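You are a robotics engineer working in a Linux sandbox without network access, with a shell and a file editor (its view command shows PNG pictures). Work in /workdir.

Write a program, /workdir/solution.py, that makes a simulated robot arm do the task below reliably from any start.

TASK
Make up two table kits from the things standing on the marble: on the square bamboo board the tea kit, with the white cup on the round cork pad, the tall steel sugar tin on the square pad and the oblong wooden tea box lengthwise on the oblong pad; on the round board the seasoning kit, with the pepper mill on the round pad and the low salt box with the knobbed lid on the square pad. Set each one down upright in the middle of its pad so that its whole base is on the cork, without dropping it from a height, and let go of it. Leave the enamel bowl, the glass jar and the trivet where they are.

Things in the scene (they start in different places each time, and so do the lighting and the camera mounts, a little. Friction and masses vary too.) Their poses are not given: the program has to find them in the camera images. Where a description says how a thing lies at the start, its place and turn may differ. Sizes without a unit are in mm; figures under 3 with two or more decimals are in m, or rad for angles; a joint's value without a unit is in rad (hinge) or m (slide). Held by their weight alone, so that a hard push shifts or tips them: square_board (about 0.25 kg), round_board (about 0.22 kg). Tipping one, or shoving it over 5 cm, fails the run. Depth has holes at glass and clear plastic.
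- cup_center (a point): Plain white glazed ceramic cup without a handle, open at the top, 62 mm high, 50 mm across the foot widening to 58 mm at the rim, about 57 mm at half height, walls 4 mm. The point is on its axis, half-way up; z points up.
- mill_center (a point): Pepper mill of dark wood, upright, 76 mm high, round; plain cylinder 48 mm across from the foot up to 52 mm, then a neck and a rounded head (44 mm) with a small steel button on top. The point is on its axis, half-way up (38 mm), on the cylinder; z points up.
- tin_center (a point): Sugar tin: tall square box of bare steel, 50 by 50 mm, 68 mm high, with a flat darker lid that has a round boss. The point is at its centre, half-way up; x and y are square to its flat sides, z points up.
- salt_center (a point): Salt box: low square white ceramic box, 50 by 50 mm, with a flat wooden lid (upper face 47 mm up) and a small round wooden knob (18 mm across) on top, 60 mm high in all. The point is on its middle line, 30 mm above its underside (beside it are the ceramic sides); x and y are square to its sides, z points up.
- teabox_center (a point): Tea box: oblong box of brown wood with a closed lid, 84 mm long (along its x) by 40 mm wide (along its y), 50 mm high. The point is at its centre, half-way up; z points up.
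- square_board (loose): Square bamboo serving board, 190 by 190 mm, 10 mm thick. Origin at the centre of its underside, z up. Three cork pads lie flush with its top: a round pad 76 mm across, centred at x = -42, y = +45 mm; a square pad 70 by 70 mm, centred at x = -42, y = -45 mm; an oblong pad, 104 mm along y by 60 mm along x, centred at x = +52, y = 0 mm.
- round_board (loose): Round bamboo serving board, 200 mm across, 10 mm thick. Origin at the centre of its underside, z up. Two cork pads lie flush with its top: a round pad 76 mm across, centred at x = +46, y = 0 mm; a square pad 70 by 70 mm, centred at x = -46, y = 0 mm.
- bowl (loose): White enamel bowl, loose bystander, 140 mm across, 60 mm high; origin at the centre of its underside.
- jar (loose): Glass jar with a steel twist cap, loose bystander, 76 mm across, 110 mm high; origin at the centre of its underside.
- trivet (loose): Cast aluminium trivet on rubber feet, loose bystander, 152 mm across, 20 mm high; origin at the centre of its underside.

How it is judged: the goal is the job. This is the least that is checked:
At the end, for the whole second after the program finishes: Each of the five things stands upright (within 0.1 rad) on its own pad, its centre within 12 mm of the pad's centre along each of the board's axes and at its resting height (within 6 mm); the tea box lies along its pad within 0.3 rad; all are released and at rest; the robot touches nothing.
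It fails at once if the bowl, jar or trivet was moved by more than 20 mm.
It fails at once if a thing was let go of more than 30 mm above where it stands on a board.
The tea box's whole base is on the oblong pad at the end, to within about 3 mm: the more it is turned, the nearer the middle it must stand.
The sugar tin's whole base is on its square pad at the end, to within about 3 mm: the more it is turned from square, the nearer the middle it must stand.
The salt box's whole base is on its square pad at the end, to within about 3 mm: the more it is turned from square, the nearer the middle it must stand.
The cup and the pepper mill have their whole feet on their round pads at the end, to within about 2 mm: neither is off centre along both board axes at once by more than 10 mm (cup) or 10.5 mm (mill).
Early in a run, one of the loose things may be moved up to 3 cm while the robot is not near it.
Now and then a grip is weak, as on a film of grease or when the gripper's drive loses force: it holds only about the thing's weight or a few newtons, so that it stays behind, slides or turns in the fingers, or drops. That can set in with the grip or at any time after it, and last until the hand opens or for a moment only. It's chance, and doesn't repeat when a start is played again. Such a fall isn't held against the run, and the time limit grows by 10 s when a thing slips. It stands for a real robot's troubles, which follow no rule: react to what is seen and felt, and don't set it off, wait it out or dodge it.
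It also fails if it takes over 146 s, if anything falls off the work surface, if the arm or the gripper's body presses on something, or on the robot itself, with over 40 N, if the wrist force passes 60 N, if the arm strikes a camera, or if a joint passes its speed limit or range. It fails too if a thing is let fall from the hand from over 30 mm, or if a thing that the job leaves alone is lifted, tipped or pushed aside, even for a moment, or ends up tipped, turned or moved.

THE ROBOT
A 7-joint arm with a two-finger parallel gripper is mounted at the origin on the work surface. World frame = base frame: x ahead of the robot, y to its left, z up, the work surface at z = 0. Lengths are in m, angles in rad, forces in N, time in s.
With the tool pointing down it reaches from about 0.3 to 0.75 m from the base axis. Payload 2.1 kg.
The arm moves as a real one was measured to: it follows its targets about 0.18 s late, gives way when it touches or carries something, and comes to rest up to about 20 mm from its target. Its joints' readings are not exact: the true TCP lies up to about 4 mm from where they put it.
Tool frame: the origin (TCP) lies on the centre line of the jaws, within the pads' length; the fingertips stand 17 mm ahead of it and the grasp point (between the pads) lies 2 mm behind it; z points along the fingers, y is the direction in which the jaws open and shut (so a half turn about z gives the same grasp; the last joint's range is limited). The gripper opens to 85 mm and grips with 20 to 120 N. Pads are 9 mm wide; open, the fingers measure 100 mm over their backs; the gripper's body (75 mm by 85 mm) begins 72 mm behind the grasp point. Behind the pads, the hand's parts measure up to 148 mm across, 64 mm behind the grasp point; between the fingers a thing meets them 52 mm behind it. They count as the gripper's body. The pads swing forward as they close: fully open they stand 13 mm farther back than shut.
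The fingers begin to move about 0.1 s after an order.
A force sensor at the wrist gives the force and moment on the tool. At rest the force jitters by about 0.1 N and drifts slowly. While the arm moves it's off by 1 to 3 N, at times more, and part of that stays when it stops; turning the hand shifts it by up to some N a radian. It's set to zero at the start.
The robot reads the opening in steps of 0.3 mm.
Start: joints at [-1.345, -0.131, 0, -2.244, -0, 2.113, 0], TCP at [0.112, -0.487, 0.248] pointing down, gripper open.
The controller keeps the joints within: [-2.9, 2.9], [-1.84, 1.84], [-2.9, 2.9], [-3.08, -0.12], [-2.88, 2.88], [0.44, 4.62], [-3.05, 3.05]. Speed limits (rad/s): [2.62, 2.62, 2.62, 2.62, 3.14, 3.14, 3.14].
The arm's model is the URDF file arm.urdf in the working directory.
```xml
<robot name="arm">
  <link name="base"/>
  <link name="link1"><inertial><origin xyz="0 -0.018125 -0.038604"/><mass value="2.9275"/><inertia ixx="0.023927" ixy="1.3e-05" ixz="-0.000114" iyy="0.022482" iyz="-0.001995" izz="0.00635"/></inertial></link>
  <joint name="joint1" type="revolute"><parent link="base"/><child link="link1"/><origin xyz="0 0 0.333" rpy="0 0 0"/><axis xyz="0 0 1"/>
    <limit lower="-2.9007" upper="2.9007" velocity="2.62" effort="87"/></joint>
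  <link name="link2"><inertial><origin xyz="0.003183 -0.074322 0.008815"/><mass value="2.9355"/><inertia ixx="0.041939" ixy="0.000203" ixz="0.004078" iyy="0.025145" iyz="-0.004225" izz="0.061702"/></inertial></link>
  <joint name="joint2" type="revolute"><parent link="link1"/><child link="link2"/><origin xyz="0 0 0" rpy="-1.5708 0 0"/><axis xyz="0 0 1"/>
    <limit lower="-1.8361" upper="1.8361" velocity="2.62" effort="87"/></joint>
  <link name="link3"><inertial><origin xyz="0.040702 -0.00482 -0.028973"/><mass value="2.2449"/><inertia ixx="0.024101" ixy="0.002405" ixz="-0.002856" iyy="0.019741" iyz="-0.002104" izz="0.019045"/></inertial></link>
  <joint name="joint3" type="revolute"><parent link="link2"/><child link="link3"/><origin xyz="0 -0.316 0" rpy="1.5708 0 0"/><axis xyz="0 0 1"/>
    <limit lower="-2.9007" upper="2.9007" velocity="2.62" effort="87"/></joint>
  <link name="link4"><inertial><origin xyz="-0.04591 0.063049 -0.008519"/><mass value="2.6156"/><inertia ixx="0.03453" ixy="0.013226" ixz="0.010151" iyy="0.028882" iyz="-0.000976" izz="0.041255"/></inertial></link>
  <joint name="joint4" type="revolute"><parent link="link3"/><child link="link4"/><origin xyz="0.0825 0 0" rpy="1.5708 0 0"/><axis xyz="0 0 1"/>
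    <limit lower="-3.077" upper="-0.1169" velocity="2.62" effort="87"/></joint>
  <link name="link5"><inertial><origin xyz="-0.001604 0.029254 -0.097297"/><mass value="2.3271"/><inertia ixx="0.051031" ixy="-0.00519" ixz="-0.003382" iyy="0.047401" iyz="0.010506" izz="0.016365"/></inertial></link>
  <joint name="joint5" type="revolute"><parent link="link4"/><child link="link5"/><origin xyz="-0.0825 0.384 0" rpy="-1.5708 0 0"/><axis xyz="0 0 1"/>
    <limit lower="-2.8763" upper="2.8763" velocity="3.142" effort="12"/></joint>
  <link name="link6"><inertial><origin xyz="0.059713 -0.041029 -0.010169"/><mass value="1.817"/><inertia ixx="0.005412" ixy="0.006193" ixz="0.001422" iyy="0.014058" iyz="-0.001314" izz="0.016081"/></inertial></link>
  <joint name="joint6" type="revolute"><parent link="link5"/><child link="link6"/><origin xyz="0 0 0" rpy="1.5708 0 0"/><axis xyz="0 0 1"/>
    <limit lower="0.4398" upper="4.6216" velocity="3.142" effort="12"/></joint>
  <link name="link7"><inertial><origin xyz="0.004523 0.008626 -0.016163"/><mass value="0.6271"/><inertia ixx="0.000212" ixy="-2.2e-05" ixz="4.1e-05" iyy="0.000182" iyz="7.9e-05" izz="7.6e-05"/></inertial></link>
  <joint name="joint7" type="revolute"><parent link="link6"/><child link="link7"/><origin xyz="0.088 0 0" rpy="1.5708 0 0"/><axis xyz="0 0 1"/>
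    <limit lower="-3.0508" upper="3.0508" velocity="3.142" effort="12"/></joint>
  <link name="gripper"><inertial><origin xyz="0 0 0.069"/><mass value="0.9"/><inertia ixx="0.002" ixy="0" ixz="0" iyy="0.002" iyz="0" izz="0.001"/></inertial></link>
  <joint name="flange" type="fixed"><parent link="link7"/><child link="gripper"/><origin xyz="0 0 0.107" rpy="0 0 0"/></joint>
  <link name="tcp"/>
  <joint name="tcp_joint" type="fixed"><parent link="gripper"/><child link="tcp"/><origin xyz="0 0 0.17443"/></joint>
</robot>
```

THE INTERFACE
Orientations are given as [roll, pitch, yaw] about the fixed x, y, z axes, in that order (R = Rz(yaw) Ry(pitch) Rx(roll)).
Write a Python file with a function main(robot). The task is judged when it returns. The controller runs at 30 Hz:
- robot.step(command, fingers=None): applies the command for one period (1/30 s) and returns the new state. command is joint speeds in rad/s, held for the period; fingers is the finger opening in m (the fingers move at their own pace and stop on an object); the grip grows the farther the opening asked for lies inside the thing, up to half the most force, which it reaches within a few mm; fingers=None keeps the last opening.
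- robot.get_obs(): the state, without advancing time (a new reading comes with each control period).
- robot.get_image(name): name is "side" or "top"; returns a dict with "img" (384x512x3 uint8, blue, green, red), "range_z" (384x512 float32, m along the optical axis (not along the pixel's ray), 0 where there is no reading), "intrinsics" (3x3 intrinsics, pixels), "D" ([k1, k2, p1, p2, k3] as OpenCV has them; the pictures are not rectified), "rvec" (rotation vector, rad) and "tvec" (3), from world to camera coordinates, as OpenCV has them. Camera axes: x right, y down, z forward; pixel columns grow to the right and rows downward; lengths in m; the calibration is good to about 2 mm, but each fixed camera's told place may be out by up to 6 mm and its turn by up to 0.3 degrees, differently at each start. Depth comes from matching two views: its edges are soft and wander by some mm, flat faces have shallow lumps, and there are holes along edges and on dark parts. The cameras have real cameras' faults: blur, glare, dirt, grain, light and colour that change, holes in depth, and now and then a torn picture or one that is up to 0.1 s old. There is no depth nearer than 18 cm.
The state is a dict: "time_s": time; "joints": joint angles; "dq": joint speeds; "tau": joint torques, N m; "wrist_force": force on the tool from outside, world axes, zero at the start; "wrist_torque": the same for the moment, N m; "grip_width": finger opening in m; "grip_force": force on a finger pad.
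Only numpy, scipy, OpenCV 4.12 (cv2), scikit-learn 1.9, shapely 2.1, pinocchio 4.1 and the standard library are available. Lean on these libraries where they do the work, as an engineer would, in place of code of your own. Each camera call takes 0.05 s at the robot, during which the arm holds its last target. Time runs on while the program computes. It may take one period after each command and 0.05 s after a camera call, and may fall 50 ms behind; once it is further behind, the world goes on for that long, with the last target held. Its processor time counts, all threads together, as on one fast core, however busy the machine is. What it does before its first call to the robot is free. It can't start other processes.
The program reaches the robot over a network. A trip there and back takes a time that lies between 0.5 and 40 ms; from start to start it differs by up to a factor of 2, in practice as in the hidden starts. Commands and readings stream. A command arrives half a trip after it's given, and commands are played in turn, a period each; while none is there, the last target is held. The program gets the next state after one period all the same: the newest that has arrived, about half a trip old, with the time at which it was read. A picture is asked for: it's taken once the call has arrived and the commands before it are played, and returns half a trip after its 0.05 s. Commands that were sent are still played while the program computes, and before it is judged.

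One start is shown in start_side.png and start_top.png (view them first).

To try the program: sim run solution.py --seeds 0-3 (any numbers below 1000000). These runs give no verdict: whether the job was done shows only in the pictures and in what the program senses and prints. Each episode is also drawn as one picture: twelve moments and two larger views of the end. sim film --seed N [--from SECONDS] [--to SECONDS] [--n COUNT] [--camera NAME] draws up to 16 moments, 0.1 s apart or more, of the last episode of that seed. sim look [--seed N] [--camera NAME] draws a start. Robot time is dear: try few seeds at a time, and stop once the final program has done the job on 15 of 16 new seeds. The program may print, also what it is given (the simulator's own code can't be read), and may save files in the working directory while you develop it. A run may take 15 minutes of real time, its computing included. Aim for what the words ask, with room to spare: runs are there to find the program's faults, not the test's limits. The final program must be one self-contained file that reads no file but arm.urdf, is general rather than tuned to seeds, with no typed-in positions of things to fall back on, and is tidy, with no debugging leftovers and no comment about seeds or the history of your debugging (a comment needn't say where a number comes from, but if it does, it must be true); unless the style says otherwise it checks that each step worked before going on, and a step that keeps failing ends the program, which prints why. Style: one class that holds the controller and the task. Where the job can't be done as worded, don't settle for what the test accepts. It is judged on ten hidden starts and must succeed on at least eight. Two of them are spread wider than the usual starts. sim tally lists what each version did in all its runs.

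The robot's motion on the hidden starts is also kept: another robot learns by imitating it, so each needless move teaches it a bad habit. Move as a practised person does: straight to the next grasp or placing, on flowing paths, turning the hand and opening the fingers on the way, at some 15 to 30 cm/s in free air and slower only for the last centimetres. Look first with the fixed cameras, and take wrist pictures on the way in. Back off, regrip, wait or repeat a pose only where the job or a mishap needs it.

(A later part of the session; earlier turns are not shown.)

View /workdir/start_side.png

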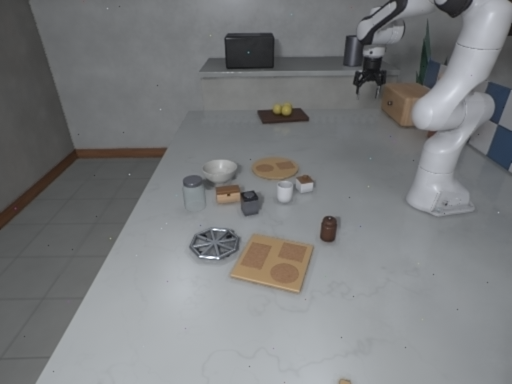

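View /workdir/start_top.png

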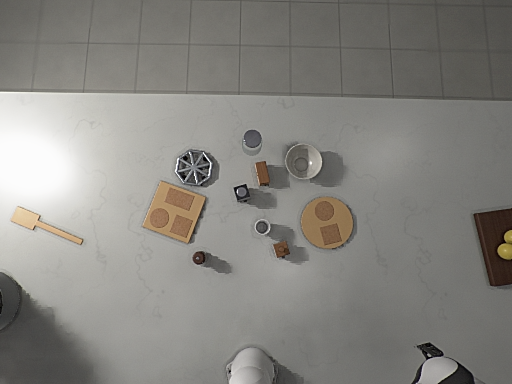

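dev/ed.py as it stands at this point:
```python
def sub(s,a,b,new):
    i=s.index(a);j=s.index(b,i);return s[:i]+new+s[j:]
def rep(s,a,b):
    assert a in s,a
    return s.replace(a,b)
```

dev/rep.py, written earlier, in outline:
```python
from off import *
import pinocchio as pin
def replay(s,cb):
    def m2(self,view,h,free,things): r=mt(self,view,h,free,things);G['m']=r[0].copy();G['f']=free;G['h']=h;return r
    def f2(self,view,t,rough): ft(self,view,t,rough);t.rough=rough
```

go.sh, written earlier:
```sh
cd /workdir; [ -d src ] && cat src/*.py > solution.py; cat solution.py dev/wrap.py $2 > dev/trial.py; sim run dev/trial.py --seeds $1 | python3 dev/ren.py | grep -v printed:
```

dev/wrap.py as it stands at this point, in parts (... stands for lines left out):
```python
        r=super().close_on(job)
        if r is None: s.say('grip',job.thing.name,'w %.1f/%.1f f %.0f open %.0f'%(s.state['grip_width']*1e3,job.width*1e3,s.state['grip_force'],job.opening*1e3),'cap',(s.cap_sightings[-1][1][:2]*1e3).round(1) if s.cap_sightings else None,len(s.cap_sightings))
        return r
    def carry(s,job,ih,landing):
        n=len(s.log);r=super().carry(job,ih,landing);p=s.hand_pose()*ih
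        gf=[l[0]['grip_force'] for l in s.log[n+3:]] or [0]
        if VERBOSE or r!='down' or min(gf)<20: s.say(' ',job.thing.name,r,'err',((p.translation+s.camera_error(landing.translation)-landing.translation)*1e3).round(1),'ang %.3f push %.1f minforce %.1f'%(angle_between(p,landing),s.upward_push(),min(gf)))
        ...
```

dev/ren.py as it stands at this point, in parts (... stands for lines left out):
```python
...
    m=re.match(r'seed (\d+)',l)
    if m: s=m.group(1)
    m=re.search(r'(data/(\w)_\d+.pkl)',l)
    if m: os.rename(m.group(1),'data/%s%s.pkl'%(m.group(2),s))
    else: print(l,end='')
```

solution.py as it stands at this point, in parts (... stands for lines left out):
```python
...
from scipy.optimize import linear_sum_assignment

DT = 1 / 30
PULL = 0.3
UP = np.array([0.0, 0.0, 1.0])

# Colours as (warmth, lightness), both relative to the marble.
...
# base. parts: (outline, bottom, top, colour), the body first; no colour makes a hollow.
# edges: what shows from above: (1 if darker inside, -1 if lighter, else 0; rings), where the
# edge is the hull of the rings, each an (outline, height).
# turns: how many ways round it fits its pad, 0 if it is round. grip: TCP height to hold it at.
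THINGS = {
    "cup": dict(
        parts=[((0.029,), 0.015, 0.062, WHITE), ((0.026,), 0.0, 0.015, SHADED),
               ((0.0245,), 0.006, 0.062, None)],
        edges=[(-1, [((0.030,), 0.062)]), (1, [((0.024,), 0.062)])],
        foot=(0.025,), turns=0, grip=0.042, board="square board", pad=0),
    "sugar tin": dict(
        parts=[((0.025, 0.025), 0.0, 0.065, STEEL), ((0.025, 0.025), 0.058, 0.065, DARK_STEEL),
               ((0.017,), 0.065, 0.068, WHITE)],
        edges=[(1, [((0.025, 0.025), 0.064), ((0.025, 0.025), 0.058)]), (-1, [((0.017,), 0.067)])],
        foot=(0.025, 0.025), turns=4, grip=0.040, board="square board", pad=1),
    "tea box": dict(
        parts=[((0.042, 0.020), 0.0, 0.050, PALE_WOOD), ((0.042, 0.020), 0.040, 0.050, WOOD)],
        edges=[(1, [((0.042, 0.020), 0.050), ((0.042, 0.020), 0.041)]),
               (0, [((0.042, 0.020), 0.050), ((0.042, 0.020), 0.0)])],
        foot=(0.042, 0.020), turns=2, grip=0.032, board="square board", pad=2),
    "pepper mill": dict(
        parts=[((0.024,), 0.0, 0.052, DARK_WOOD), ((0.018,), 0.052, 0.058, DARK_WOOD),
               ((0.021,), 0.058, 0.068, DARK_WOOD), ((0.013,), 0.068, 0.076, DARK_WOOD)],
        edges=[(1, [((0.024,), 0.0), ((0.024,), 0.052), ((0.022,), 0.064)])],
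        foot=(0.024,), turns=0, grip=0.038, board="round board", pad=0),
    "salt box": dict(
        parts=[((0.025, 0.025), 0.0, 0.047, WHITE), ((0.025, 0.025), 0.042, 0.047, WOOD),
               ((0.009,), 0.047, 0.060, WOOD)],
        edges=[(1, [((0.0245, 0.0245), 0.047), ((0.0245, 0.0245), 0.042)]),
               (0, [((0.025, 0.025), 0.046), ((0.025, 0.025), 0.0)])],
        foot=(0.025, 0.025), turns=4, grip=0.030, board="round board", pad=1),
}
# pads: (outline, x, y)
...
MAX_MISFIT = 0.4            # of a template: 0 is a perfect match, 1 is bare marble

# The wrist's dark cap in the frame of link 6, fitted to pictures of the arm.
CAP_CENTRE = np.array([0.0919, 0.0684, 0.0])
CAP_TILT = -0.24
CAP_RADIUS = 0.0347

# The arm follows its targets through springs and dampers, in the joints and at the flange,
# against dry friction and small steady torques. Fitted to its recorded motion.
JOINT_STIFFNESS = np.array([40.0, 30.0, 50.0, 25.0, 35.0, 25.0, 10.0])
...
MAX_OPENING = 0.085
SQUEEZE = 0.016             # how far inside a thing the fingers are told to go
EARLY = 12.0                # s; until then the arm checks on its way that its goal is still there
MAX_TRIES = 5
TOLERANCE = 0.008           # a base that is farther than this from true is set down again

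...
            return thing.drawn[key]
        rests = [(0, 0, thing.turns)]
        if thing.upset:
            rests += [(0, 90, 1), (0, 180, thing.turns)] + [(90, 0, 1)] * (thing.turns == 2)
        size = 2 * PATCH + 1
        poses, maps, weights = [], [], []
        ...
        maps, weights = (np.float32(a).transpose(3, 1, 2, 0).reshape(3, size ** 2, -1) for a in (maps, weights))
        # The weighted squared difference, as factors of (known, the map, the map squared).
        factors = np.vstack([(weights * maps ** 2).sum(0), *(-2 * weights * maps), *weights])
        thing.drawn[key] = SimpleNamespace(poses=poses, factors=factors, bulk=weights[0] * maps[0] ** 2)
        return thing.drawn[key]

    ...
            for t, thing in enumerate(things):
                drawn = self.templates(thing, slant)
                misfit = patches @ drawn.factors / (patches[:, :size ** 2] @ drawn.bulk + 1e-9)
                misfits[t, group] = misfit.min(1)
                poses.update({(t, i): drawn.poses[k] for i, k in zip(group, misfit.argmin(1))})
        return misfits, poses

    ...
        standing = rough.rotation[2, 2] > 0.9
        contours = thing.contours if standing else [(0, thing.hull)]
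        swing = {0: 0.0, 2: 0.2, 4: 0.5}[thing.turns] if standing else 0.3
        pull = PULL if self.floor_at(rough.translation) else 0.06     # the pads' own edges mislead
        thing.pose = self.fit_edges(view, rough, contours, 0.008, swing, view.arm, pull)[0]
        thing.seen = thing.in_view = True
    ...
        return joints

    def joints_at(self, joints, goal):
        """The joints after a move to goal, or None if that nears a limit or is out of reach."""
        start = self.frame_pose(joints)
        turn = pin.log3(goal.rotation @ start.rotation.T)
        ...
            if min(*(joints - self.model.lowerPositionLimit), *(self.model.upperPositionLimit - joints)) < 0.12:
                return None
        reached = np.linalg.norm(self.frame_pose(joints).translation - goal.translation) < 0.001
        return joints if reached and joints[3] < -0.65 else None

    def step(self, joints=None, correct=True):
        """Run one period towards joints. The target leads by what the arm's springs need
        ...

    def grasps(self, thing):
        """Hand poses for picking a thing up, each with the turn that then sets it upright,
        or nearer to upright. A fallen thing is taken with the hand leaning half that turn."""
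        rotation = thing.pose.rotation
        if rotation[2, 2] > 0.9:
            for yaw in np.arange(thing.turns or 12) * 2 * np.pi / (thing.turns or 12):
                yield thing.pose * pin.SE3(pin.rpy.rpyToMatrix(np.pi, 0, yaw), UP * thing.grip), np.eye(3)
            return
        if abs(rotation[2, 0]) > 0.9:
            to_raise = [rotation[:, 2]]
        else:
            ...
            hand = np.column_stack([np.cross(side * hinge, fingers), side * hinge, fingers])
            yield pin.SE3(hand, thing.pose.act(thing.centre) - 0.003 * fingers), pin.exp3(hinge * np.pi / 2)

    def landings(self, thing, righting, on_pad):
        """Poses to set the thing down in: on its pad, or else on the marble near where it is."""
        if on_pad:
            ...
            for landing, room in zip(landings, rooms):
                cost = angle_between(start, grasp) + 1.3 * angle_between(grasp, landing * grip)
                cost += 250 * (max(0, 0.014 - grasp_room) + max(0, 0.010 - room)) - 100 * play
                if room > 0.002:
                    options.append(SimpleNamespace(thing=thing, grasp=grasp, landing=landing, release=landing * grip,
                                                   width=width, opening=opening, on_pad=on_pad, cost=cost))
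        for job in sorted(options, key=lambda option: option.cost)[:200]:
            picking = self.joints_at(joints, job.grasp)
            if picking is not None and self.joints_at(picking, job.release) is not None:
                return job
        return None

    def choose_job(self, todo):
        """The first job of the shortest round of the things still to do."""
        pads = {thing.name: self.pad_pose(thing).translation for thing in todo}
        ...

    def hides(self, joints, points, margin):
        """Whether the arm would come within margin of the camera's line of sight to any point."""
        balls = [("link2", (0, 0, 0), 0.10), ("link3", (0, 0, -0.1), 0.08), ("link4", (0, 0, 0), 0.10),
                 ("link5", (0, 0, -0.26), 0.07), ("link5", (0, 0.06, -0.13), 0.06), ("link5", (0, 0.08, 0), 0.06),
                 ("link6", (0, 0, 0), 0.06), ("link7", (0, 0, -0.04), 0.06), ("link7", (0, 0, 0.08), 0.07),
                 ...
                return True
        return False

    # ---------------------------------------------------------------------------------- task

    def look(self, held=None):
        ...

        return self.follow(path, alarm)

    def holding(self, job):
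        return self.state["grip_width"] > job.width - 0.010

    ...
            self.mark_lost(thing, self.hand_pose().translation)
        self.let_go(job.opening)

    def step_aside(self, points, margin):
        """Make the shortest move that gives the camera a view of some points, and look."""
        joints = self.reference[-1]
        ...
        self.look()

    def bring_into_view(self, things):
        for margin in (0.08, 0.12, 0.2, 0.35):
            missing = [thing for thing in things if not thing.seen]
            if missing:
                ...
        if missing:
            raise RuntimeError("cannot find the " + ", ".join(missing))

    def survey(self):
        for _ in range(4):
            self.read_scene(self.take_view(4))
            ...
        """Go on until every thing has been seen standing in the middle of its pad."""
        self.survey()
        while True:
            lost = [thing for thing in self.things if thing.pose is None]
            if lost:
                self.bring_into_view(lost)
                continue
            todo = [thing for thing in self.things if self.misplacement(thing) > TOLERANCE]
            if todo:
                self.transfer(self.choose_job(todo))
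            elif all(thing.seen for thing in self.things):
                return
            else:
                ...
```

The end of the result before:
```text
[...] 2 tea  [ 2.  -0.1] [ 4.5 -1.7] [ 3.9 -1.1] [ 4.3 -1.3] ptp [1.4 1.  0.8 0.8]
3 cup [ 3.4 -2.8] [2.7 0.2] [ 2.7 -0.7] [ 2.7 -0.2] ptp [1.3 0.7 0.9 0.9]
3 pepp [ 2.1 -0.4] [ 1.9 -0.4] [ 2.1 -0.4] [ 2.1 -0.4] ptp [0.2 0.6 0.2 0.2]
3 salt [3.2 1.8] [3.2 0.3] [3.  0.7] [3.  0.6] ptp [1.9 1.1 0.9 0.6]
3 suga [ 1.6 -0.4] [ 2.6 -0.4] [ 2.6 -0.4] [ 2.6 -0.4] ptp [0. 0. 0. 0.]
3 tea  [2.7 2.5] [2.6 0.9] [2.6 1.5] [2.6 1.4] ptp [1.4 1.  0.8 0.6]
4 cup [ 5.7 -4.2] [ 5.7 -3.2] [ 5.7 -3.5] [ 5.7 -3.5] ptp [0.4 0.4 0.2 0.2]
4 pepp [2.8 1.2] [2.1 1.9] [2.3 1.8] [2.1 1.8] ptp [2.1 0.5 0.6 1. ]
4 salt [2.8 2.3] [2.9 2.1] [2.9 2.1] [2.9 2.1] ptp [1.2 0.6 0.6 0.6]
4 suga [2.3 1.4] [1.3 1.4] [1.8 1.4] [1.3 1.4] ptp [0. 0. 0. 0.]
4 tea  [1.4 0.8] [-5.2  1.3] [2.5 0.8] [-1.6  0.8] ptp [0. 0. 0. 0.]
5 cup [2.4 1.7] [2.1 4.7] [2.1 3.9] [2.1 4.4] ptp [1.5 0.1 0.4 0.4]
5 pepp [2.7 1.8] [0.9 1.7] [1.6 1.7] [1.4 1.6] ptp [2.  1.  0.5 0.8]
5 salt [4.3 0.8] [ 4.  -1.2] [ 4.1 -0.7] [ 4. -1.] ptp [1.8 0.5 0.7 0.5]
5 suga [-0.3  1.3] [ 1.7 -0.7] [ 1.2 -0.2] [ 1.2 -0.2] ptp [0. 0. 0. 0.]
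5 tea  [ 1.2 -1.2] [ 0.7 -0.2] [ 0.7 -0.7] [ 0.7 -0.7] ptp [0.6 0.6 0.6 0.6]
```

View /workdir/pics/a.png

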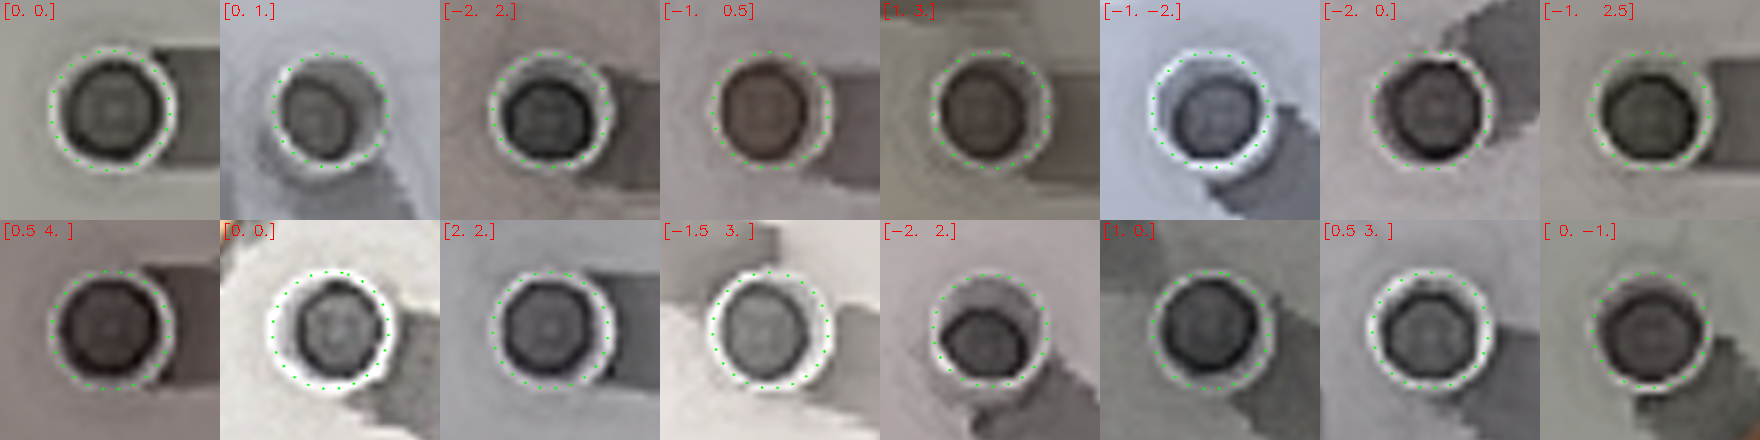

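```bash
cd /workdir; python3 - <<'E'
import sys;sys.path.insert(0,'dev')
from ed import *
s=open('solution.py').read()
s=rep(s,"PULL = 0.3\n","");s=rep(s,"pull = PULL if","pull = 0.6 if");s=rep(s,"[0.0919, 0.0684","[0.0900, 0.0684")
s=sub(s,"    def holding","    def step_aside",'''    def wait_for(self, condition, periods):
        for _ in range(periods):
            if condition():
                break
            self.hold(1)
        return condition()

    def close_on(self, job):
        """Look round while the fingers close. Returns the thing's pose in the hand, or None."""
        def firm():
            return self.state["grip_force"] > 15

        def fits():
            return abs(self.state["grip_width"] - job.width) < 0.008

        thing = job.thing
        self.hold(1)
        self.look(held=thing)
        if not self.wait_for(firm, 10) and fits():
            print(f"{thing.name}: the grip is weak, gripping again")
            self.opening = job.opening
            self.wait_for(lambda: self.state["grip_width"] > job.opening - 0.004, 30)
            self.opening = job.width - SQUEEZE
            self.wait_for(firm, 25)
        if not (firm() and fits()):
            return None
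        in_hand = self.hand_pose().inverse() * shifted(thing.pose, -self.camera_error(thing.pose.translation))
        return shifted(in_hand, in_hand.act(thing.centre) * (0, -1, 0))   # the jaws centre it

    def carry(self, job, in_hand, landing, hanging):
        """Carry the thing to landing and lower it until it is felt to stand. The path allows for
        it hanging that much lower than it was gripped. Returns "down", "slipped", "grounded"
        (it has slid and stands short of landing), "blocked" or, if the board has, "moved"."""
        thing, press = job.thing, 0.005
        goal = shifted(landing, -self.camera_error(landing.translation) - UP * press) * in_hand.inverse()
        load = transform(in_hand, thing.hull[::2])
        body = np.vstack([self.hand_points(job.width), load + (0, 0, hanging)])
        path = self.plan_path(goal, body, thing, creep=press + 0.005 + hanging)

        def alarm(tick):
            if self.state["grip_width"] < job.width - SQUEEZE + 0.003:
                return "slipped"
            arriving = path.left[tick] < press + 0.003
            if tick > 15 and self.upward_push() > (2.5 if arriving else 6):
                if path.left[tick] < press + 0.02:
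                    return "down"
                lowest = transform(self.hand_pose(), load) - UP * MAX_SLIDE
                on_floor = lowest[:, 2].min() < BOARD_TOP and self.clearance(lowest, thing) > 0
                return "grounded" if on_floor else "blocked"
            return self.glance(path, tick, self.boards[thing.board]) if job.on_pad else None

        return self.follow(path, alarm) or "down"

    def let_go(self, opening):
        """Open the fingers and look round meanwhile."""
        self.opening = opening
        self.hold(1)
        self.look()
        if not self.wait_for(lambda: self.state["grip_width"] > opening - 0.012, 60):
            raise RuntimeError("the fingers do not open")

    def transfer(self, job):
        """Do one job. After a mishap the thing counts as lost, to be looked for again."""
        thing = job.thing
        thing.tries += 1
        if thing.tries > MAX_TRIES:
            raise RuntimeError(f"the {thing.name} is not on its pad after {MAX_TRIES} tries")
        on_pad = self.pad_pose(thing).inverse() * job.landing
        outcome = self.approach(job)
        if outcome == "moved":
            return
        in_hand = None if outcome else self.close_on(job)
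        if in_hand is None:
            outcome = outcome or "not gripped"
        blocks = 0
        while outcome in (None, "moved", "blocked"):
            blocks += outcome == "blocked"
            if blocks > 2:
                raise RuntimeError(f"there is nowhere to put the {thing.name} down")
            if blocks == 2:
                job.landing, job.on_pad = thing.pose, False
            landing = self.pad_pose(thing) * on_pad if job.on_pad else job.landing
            outcome = self.carry(job, in_hand, landing, MAX_SLIDE if blocks else 0.0)
        if outcome == "down":
            thing.pose, thing.seen = landing, False
        else:
            print(f"{thing.name}: {outcome}")
            self.mark_lost(thing, self.hand_pose().translation)
        self.let_go(job.opening)

''')
s=rep(s,"MAX_TRIES = 5","MAX_SLIDE = 0.045           # how far a thing can slide down the pads and still be held\nMAX_TRIES = 7")
s=rep(s,"for margin in (0.08, 0.12, 0.2, 0.35):","for margin in (0.07 + 0.04 * any(thing.pose is None for thing in things), 0.16, 0.35, 0.35):")
s=rep(s,"    def survey",'''    def await_rest(self, things):
        """Watch fallen things until they have stopped rolling."""
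        for _ in range(25):
            rollers = [(thing, thing.pose.act(thing.centre)) for thing in things
                       if thing.pose is not None and not thing.turns and abs(thing.pose.rotation[2, 2]) < 0.5]
            if rollers:
                self.look()
            if all(thing.pose is None or np.linalg.norm(thing.pose.act(thing.centre) - was) < 0.002
                   for thing, was in rollers):
                return

    def survey''')
s=rep(s,"                self.bring_into_view(lost)\n","                self.bring_into_view(lost)\n                self.await_rest(self.things)\n")
open('solution.py','w').write(s)
E
cat > dev/inj.py <<'E'

_carry=Dev.carry;_step=Dev.step;RNG=np.random.default_rng()
def carry(s,job,*a):
    s.inj=None
    if job.thing.tries==1 and s.state['time_s']<85:
        s.inj=len(s.log)+int(RNG.integers(22,50))
    r=_carry(s,job,*a);s.inj=None;return r
def step(s,*a,**k):
    o=s.opening;n=getattr(s,'inj',None)
    if n and n<=len(s.log)<n+8: s.opening=o+SQUEEZE+.003
    _step(s,*a,**k);s.opening=o
_tr=Dev.transfer
def transfer(s,job):
    if job.thing.tries: s.say('job',job.thing.name,'up',job.thing.pose.rotation[2].round(),'pad',job.on_pad,'lean %.2f cost %.1f'%(np.arccos(min(1,-job.grasp.rotation[2,2])),job.cost))
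    _tr(s,job)
Dev.carry=carry;Dev.step=step;Dev.transfer=transfer;VERBOSE=False
E
sed -i 's/def carry(s,job,ih,landing):/def carry(s,job,ih,landing,h):/; s/super().carry(job,ih,landing)/super().carry(job,ih,landing,h)/' dev/wrap.py
python3 dev/dry.py 0 | tail -1 && bash dev/go.sh 6-8 dev/inj.py
```

```text
31.83   cup down err [-0.8 -0.1 -4.3] ang 0.003 push 0.0 minforce 50.0
seed 6: stopped at 117.47 s: the program stopped with an error, or used up its computing time (117.47 s, 4.3 s of it while the program computed)
  peaks (forces smoothed over 0.04 s; joint_speed as a share of its limit): {'wrist_N': 10.36, 'joint_speed': 0.64}
    Traceback (most recent call last):
      File "/workdir/dev/trial.py", line 1080, in main
        n='data/r_%d.pkl'%time.time_ns();pickle.dump((k.log,k.views,k.ev,k.cap_sightings),open(n,'wb'));print(n)
                                         ~~~~~~~~~~~^^^^^^^^^^^^^^^^^^^^^^^^^^^^^^^^^^^^^^^^^^^^^^^^^^^
    OSError: [Errno 27] File too large
    4.61 MOVED cup [-16.8  -9.6   0. ] 0.0
    6.33   tea box slipped err [  40.  -270.2   79.2] ang 0.089 push -1.1 minforce 0.0
    tea box: slipped
    6.56 FOUND tea box [ 0.71  -0.009 -0.   ] up [0. 0. 1.]
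    6.76 job tea box up [0. 0. 1.] pad True lean 0.00 cost -0.1
    15.04   placed tea box [-2.1 -0.2] mis 5.6
    17.08   sugar tin slipped err [ 3.8 -9.7 37.8] ang 0.015 push -0.2 minforce 0.0
    sugar tin: slipped
    17.32 FOUND sugar tin [0.542 0.243 0.025] up [-1.  0.  0.]
    17.65 job sugar tin up [-1.  0.  0.] pad True lean 0.45 cost 3.1
    29.68   placed sugar tin [1.6 1.6] mis 1.9
    31.77   cup slipped err [-18.2 -68.9  95.2] ang 0.004 push -0.0 minforce 0.0
    cup: slipped
    32.00 FOUND cup [0.684 0.147 0.029] up [-1.  0.  0.]
    32.00 MOVED salt box [-13.4   0.3   0. ] 0.24
    32.30 job cup up [-1.  0.  0.] pad True lean 0.95 cost 4.0
    35.42 grip cup w 42.0/58.0 f 0 open 85 cap [-6.   4.6] 9
    cup: not gripped
    38.67 FOUND cup [ 0.692  0.142 -0.   ] up [0. 0. 1.]
    38.67 job cup up [0. 0. 1.] pad True lean 0.00 cost -2.8
    46.92   placed cup [-2.1 -0.9] mis 2.3
    49.33   salt box slipped err [ -3.3 124.6  97.4] ang 0.189 push 0.2 minforce 0.0
    salt box: slipped
    51.58 FOUND salt box [ 0.429 -0.099  0.025] up [-1.  0.  0.]
    51.58 job salt box up [-1.  0.  0.] pad True lean 0.45 cost -0.4
    62.51   placed salt box [-1.2  8. ] mis 6.7
    64.85   pepper mill slipped err [-2.4  8.6 72.5] ang 0.005 push -1.0 minforce 0.0
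    pepper mill: slipped
    65.08 FOUND pepper mill [0.625 0.334 0.086] up [-0.  0. -1.]
    65.27 job pepper mill up [-0.  0. -1.] pad False lean 0.95 cost 2.3
    69.56 grip pepper mill w 32.0/48.0 f 0 open 78 cap [-3.3  1.3] 17
    pepper mill: not gripped
    69.79 FOUND pepper mill [ 0.533 -0.258  0.034] up [-1.  0.  0.]
    70.01 job pepper mill up [-1.  0.  0.] pad True lean 0.45 cost 0.5
    74.13 MOVED tea box [-8.1  8.3  0. ] 0.21
    79.32 job tea box up [0. 0. 1.] pad True lean 0.00 cost 0.2
    83.91   placed pepper mill [2.  3.7] mis 4.3
    86.24 MOVED pepper mill [ 0.3  4.1 76. ] 3.14
    86.33 job pepper mill up [-0.  0. -1.] pad False lean 0.45 cost -0.5
    90.95   placed tea box [-2.2  2. ] mis 3.5
    95.92 job pepper mill up [ 0. -1. -0.] pad True lean 0.45 cost 0.7
    104.61   pepper mill down err [-0.2  0.4 -1.2] ang 0.005 push 2.5 minforce 17.8
    108.12   placed pepper mill [-0.4  5.7] mis inf
    108.12 job pepper mill up [-0.  0. -1.] pad False lean 0.45 cost -0.4
    115.06 job pepper mill up [-1.  1. -0.] pad False lean 1.26 cost -1.2
    117.17 grip pepper mill w 47.4/33.9 f 59 open 64 cap [-1.6  3.1] 21
    pepper mill: not gripped
    117.47 FOUND pepper mill [0.625 0.334 0.086] up [-0.  0. -1.]
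    117.47 job pepper mill up [-0.  0. -1.] pad False lean 0.45 cost 1.8
    STOPPED the pepper mill is not on its pad after 7 tries
seed 7: stopped at 61.76 s: the program stopped with an error, or used up its computing time (61.76 s, 2.8 s of it while the program computed)
  peaks (forces smoothed over 0.04 s; joint_speed as a share of its limit): {'wrist_N': 19.23, 'joint_speed': 0.76}
    Traceback (most recent call last):
      File "/workdir/dev/trial.py", line 1080, in main
        n='data/r_%d.pkl'%time.time_ns();pickle.dump((k.log,k.views,k.ev,k.cap_sightings),open(n,'wb'));print(n)
                                         ~~~~~~~~~~~^^^^^^^^^^^^^^^^^^^^^^^^^^^^^^^^^^^^^^^^^^^^^^^^^^^
    OSError: [Errno 27] File too large
    5.38   salt box slipped err [ -45.  -296.9   88. ] ang 0.432 push -0.7 minforce 0.0
    salt box: slipped
    7.53 MOVED cup [-4.4  1.   0. ] 0.0
    7.53 FOUND salt box [ 0.418 -0.061  0.025] up [-1.  0.  0.]
    11.78   pepper mill slipped err [ 24.8 -78.4  47.4] ang 0.002 push -1.2 minforce 0.0
    pepper mill: slipped
    12.01 FOUND pepper mill [ 0.636  0.197 -0.   ] up [0. 0. 1.]
    12.01 MOVED salt box [8.3 2.5 0. ] 0.02
    12.31 job pepper mill up [0. 0. 1.] pad True lean 0.00 cost -2.5
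    17.62 MOVED salt box [-8.  -0.6  0. ] 0.03
    20.22   placed pepper mill [-0.8 -2.8] mis 2.9
    20.22 MOVED salt box [4.2 5.1 0. ] 0.17
    22.37   tea box slipped err [-22.6 283.3  75.2] ang 0.172 push -0.2 minforce 0.0
    tea box: slipped
    24.62 LOST cup
    24.62 FOUND tea box [ 0.549 -0.072 -0.   ] up [0. 0. 1.]
    25.40 FOUND cup [ 0.563 -0.141 -0.   ] up [0. 0. 1.]
    25.40 job tea box up [0. 0. 1.] pad True lean 0.00 cost -0.6
    30.93 MOVED salt box [ 3.1 -2.5  0. ] 0.14
    33.61   placed tea box [0.5 4.4] mis 4.9
    35.69   cup down err [ 3.1 -1.  14.2] ang 0.006 push 7.6 minforce 0.0
    39.24   placed cup [0.7 0.6] mis 0.9
    39.24 MOVED salt box [-8.5 -2.4  0. ] 0.02
    41.44   sugar tin slipped err [-17.7 297.9  88.3] ang 0.025 push -0.3 minforce 0.0
    sugar tin: slipped
    43.69 FOUND sugar tin [ 0.455  0.001 -0.   ] up [0. 0. 1.]
    43.69 job sugar tin up [0. 0. 1.] pad True lean 0.00 cost -2.8
    49.93 MOVED salt box [8.1 1.8 0. ] 0.03
    49.97 job salt box up [-1.  0.  0.] pad True lean 0.45 cost 1.6
    53.02   placed sugar tin [1.  2.3] mis 2.6
    61.76   placed salt box [-2.8 -0.3] mis 3.3
    DONE [1.4, 3.4, 4.0, 3.1, 3.3] [1, 2, 2, 2, 2]
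seed 8: stopped at 48.38 s: the program stopped with an error, or used up its computing time (48.38 s, 2.39 s of it while the program computed)
  peaks (forces smoothed over 0.04 s; joint_speed as a share of its limit): {'wrist_N': 18.63, 'joint_speed': 0.52}
    Traceback (most recent call last):
      File "/workdir/dev/trial.py", line 1080, in main
        n='data/r_%d.pkl'%time.time_ns();pickle.dump((k.log,k.views,k.ev,k.cap_sightings),open(n,'wb'));print(n)
                                         ~~~~~~~~~~~^^^^^^^^^^^^^^^^^^^^^^^^^^^^^^^^^^^^^^^^^^^^^^^^^^^
    OSError: [Errno 27] File too large
    4.54 MOVED square board [16.8  4.3  0. ] 0.0
    6.53   salt box slipped err [61.1 44.  45.7] ang 0.020 push -1.0 minforce 0.0
    salt box: slipped
    9.02 FOUND salt box [ 0.497 -0.265 -0.   ] up [0. 0. 1.]
    14.14   pepper mill slipped err [-0.6  2.  40.6] ang 0.004 push -1.9 minforce 0.0
    pepper mill: slipped
    14.37 FOUND pepper mill [ 0.59  -0.377  0.024] up [-1.  0.  0.]
    14.60 job salt box up [0. 0. 1.] pad True lean 0.00 cost -1.6
    19.08 MOVED pepper mill [ 3.5 -1.5  0. ] 0.02
    22.43   placed salt box [-1.   1.8] mis 2.6
    24.83   cup slipped err [  5.1 -24.4  83.4] ang 0.006 push 0.2 minforce 0.0
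    cup: slipped
    25.06 FOUND cup [0.309 0.303 0.029] up [-1.  0.  0.]
    25.38 job cup up [-1.  0.  0.] pad True lean 0.45 cost 0.2
    36.14   placed cup [1.2 2.3] mis 2.6
    38.13   tea box slipped err [ 21.  -49.3  45.4] ang 0.225 push 0.8 minforce 0.0
    tea box: slipped
    38.36 FOUND tea box [ 0.532  0.228 -0.   ] up [0. 0. 1.]
    38.92 job tea box up [0. 0. 1.] pad True lean 0.00 cost -1.8
    45.94   placed tea box [ 2.4 -2.7] mis 6.2
    48.12   sugar tin down err [ 2.8  2.4 10. ] ang 0.007 push 10.1 minforce 0.0
    STOPPED no room or no reach to grasp the pepper mill
seed 6 drawn, picture: /workdir/pics/film_32_6.png
seed 7 drawn, picture: /workdir/pics/film_32_7.png
seed 8 drawn, picture: /workdir/pics/film_32_8.png
3 run
```

```bash
cd /workdir; ls -la data/r_*; rm data/r_*; python3 - <<'E'
import sys;sys.path.insert(0,'dev')
from ed import *
s=open('solution.py').read()
s=rep(s,"rests += [(0, 90, 1), (0, 180, thing.turns)] + [(90, 0, 1)] * (thing.turns == 2)","rests += thing.falls")
s=rep(s,"# turns: how many","# falls: the other ways it can come to rest, as (roll, pitch, symmetry about the vertical).\n# turns: how many")
for a,b in (("foot=(0.025,), ","[(0, 90, 1), (0, 180, 0)]"),("foot=(0.025, 0.025), turns=4, grip=0.040","[(0, 90, 1), (0, 180, 4)]"),("foot=(0.042, 0.020)","[(90, 0, 1), (0, 90, 1), (0, 180, 2)]"),("foot=(0.024,)","[(0, 90, 1)]"),("foot=(0.025, 0.025), turns=4, grip=0.030","[(0, 90, 1), (0, 180, 4)]")):
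    s=rep(s,a,"falls=%s,\n        "%b+a)
s=rep(s,"""                misfits[t, group] = misfit.min(1)
""","""                # In doubt, a thing rests as it was last known to, or else upright.
                believed = UP if thing.pose is None else thing.pose.rotation[:, 2]
                misfit += 0.01 * (1 - drawn.axes @ believed)
                misfits[t, group] = misfit.min(1)
""")
s=rep(s,"SimpleNamespace(poses=poses, factors=factors, bulk=weights[0] * maps[0] ** 2)","SimpleNamespace(poses=poses, axes=np.array([pose.rotation[:, 2] for pose in poses]),\n                                           factors=factors, bulk=weights[0] * maps[0] ** 2)")
s=rep(s,"        pull = 0.6 if self.floor_at(rough.translation) else 0.06     # the pads' own edges mislead\n","        # Depth counts for more where edges mislead: beside a pad's edge, and on a fallen thing.\n        pull = 0.06 if standing and not self.floor_at(rough.translation) else 0.6\n")
s=sub(s,"        if abs(rotation[2, 0]) > 0.9:","    def landings",'''        if rotation[2, 2] > -0.9 and (thing.turns != 2 or abs(rotation[2, 0]) > 0.9):
            to_raise = [rotation[:, 2]]
        else:       # upside down, or too long for the jaws: it takes two turns
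            count = thing.turns or 8
            to_raise = [turn_z(2 * np.pi * k / count) @ rotation[:, 0] for k in range(count)]
        centre = thing.pose.act(thing.centre)
        for axis, lean, side in product(to_raise, (0.75, 0.55, 0.95, 0.0), (1, -1)):
            hinge = np.cross(axis, UP)
            fingers = -UP * np.cos(lean) - axis * np.sin(lean)
            hand = np.column_stack([np.cross(side * hinge, fingers), side * hinge, fingers])
            overhang = ((centre - transform(thing.pose, thing.hull)) @ fingers).max() - 0.042
            yield pin.SE3(hand, centre - max(0.002, overhang) * fingers), pin.exp3(hinge * np.pi / 2 * (lean > 0))

''')
s=rep(s,"A fallen thing is taken with the hand leaning half that turn.","A fallen thing is taken with the hand leaning by about half that\n        turn or, as a last resort, from straight above, to be laid somewhere better.")
s=rep(s,"                if room > 0.002:\n","                cost += 20 * (np.allclose(righting, np.eye(3)) and not on_pad)\n                if room > 0.002:\n")
s=sub(s,"        for job in sorted(options","    def choose_job",'''        pickings = {}
        for job in sorted(options, key=lambda option: option.cost):
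            if id(job.grasp) not in pickings:
                pickings[id(job.grasp)] = self.joints_at(joints, job.grasp)
            picking = pickings[id(job.grasp)]
            if picking is not None and self.joints_at(picking, job.release) is not None:
                return job
        return None

''')
s=rep(s,"        return joints if reached and joints[3] < -0.65 else None\n","""        if not reached or joints[3] > -0.65:
            return None
        centres, radii = (part[:-1] for part in self.arm_balls(joints))
        room = np.minimum(centres[:, 2] - BOARD_TOP, self.clearance(centres[:, None])) - radii
        return joints if room.min() > 0.015 else None

    def arm_balls(self, joints):
        pin.forwardKinematics(self.model, self.data, joints)
        return (np.array([self.data.oMi[link].act(np.array(centre, float)) for link, centre, _ in ARM_BALLS]),
                np.array([radius for *_, radius in ARM_BALLS]))
""")
s=rep(s,"or None if that nears a limit or is out of reach.","or None if the arm lacks the range or the room.")
s=sub(s,'        balls = [("link2"',"    # ---------------------------------------------------------------------------------- task",'''        eye = self.camera.place
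        rays = np.array(points) - eye
        rays /= np.linalg.norm(rays, axis=1, keepdims=True)
        centres, radii = self.arm_balls(joints)
        gaps = np.linalg.norm(np.cross(rays[:, None], centres - eye), axis=2) - radii
        return (gaps < margin * (1 - centres[:, 2] / eye[2])).any()

''')
s=rep(s,"# The arm follows its targets",'''# Balls that cover the arm, the hand last: (link, centre, radius).
ARM_BALLS = [(2, (0, 0, 0), 0.10), (3, (0, 0, -0.1), 0.08), (4, (0, 0, 0), 0.10), (5, (0, 0, -0.26), 0.07),
             (5, (0, 0.06, -0.13), 0.06), (5, (0, 0.08, 0), 0.06), (6, (0, 0, 0), 0.06),
             (7, (0, 0, -0.04), 0.06), (7, (0, 0, 0.08), 0.07), (7, (0, 0, 0.22), 0.075)]

# The arm follows its targets''')
s=sub(s,"    def await_rest","    def survey",'''    def await_rest(self, things):
        """Watch things that fell until they have stopped tumbling and rolling."""
        for _ in range(25):
            before = [(thing, thing.pose.act(thing.centre)) for thing in things if thing.pose is not None]
            self.look()
            if all(thing.pose is None or np.linalg.norm(thing.pose.act(thing.centre) - was) < 0.003
                   for thing, was in before):
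                return

''')
s=sub(s,"            lost = [thing for thing in self.things if thing.pose is None]","            elif all(thing.seen",'''            todo = [thing for thing in self.things if thing.pose is None or self.misplacement(thing) > TOLERANCE]
            unsure = [thing for thing in todo if not thing.seen]
            if unsure:
                self.bring_into_view(unsure)
                self.await_rest(unsure)
            elif todo:
                self.transfer(self.choose_job(todo))
''')
s=rep(s,"""            thing.pose, thing.seen = landing, False
        else:
""","""            thing.pose, thing.seen = landing, False
            self.let_go(job.opening)
        else:
""")
s=rep(s,"""self.hand_pose().translation)
        self.let_go(job.opening)
""","""self.hand_pose().translation)
            self.let_go(job.opening)
            if thing.seen:      # but it may have been in mid-fall
                self.mark_lost(thing, thing.pose.translation)
                self.look()
                self.await_rest([thing])
""")
open('solution.py','w').write(s)
w=open('dev/wrap.py').read()
w=rep(w,"pickle.dump((k.log,k.views,k.ev,k.cap_sightings),open(n,'wb'));print(n)","b=pickle.dumps((k.log,k.views,k.ev,k.cap_sightings));[open(n+'.%02d'%i,'wb').write(b[i*40000000:(i+1)*40000000]) for i in range(len(b)//40000000+1)];print(n)")
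open('dev/wrap.py','w').write(w)
w=open('dev/ren.py').read()
w=rep(w,"if m: os.rename(m.group(1),'data/%s%s.pkl'%(m.group(2),s))","if m: os.system('cat %s* > data/%s%s.pkl; rm -f %s*'%(m.group(1),m.group(2),s,m.group(1)))")
open('dev/ren.py','w').write(w)
E
df -h /workdir | tail -1
cat > dev/v11.py <<'E'
from rep import *
# with every thing flagged as upset and its pose forgotten, is it still read as upright and as itself?
bad=0;n=0
def chk(k,v,tag):
    global bad,n
    for t in k.things:
        if not t.in_view: continue
        sv=[dict(x.__dict__) for x in k.things];p=t.pose;k.mark_lost(t,p.translation);h=k.relief(v);k.find_bystanders(v,h);k.find_things(v,h,k.things);n+=1
        if t.pose is None or t.pose.rotation[2,2]<.9 or np.linalg.norm(t.pose.translation-p.translation)>.005: bad+=1;print(tag,t.name,t.pose and t.pose.rotation[2].round())
        for x,d in zip(k.things,sv): x.__dict__.update(d)
for s in range(16):
    d=load(s);k=S.KitMaker(Fake().set(d['obs'],d['top']));v=k.take_view(3);k.read_scene(v);chk(k,v,s)
for s in range(6):
    G={};k=replay(s,lambda k,v,n,sh:G.update(v=v));chk(k,G['v'],f'r{s}')
print(bad,n)
E
python3 dev/v11.py; python3 dev/dry.py 0 | tail -1
```

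```text
-rw-r--r-- 1 agent agent 67108864 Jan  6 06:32 data/r_1799217148487807150.pkl
-rw-r--r-- 1 agent agent 67108864 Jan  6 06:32 data/r_1799217160755441294.pkl
-rw-r--r-- 1 agent agent 67108864 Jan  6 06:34 data/r_1799217246119654602.pkl
/dev/vda        252G  3.2G   79G   4% /
0 110
31.83   cup down err [-0.8 -0.1 -4.3] ang 0.003 push 0.0 minforce 50.0
```

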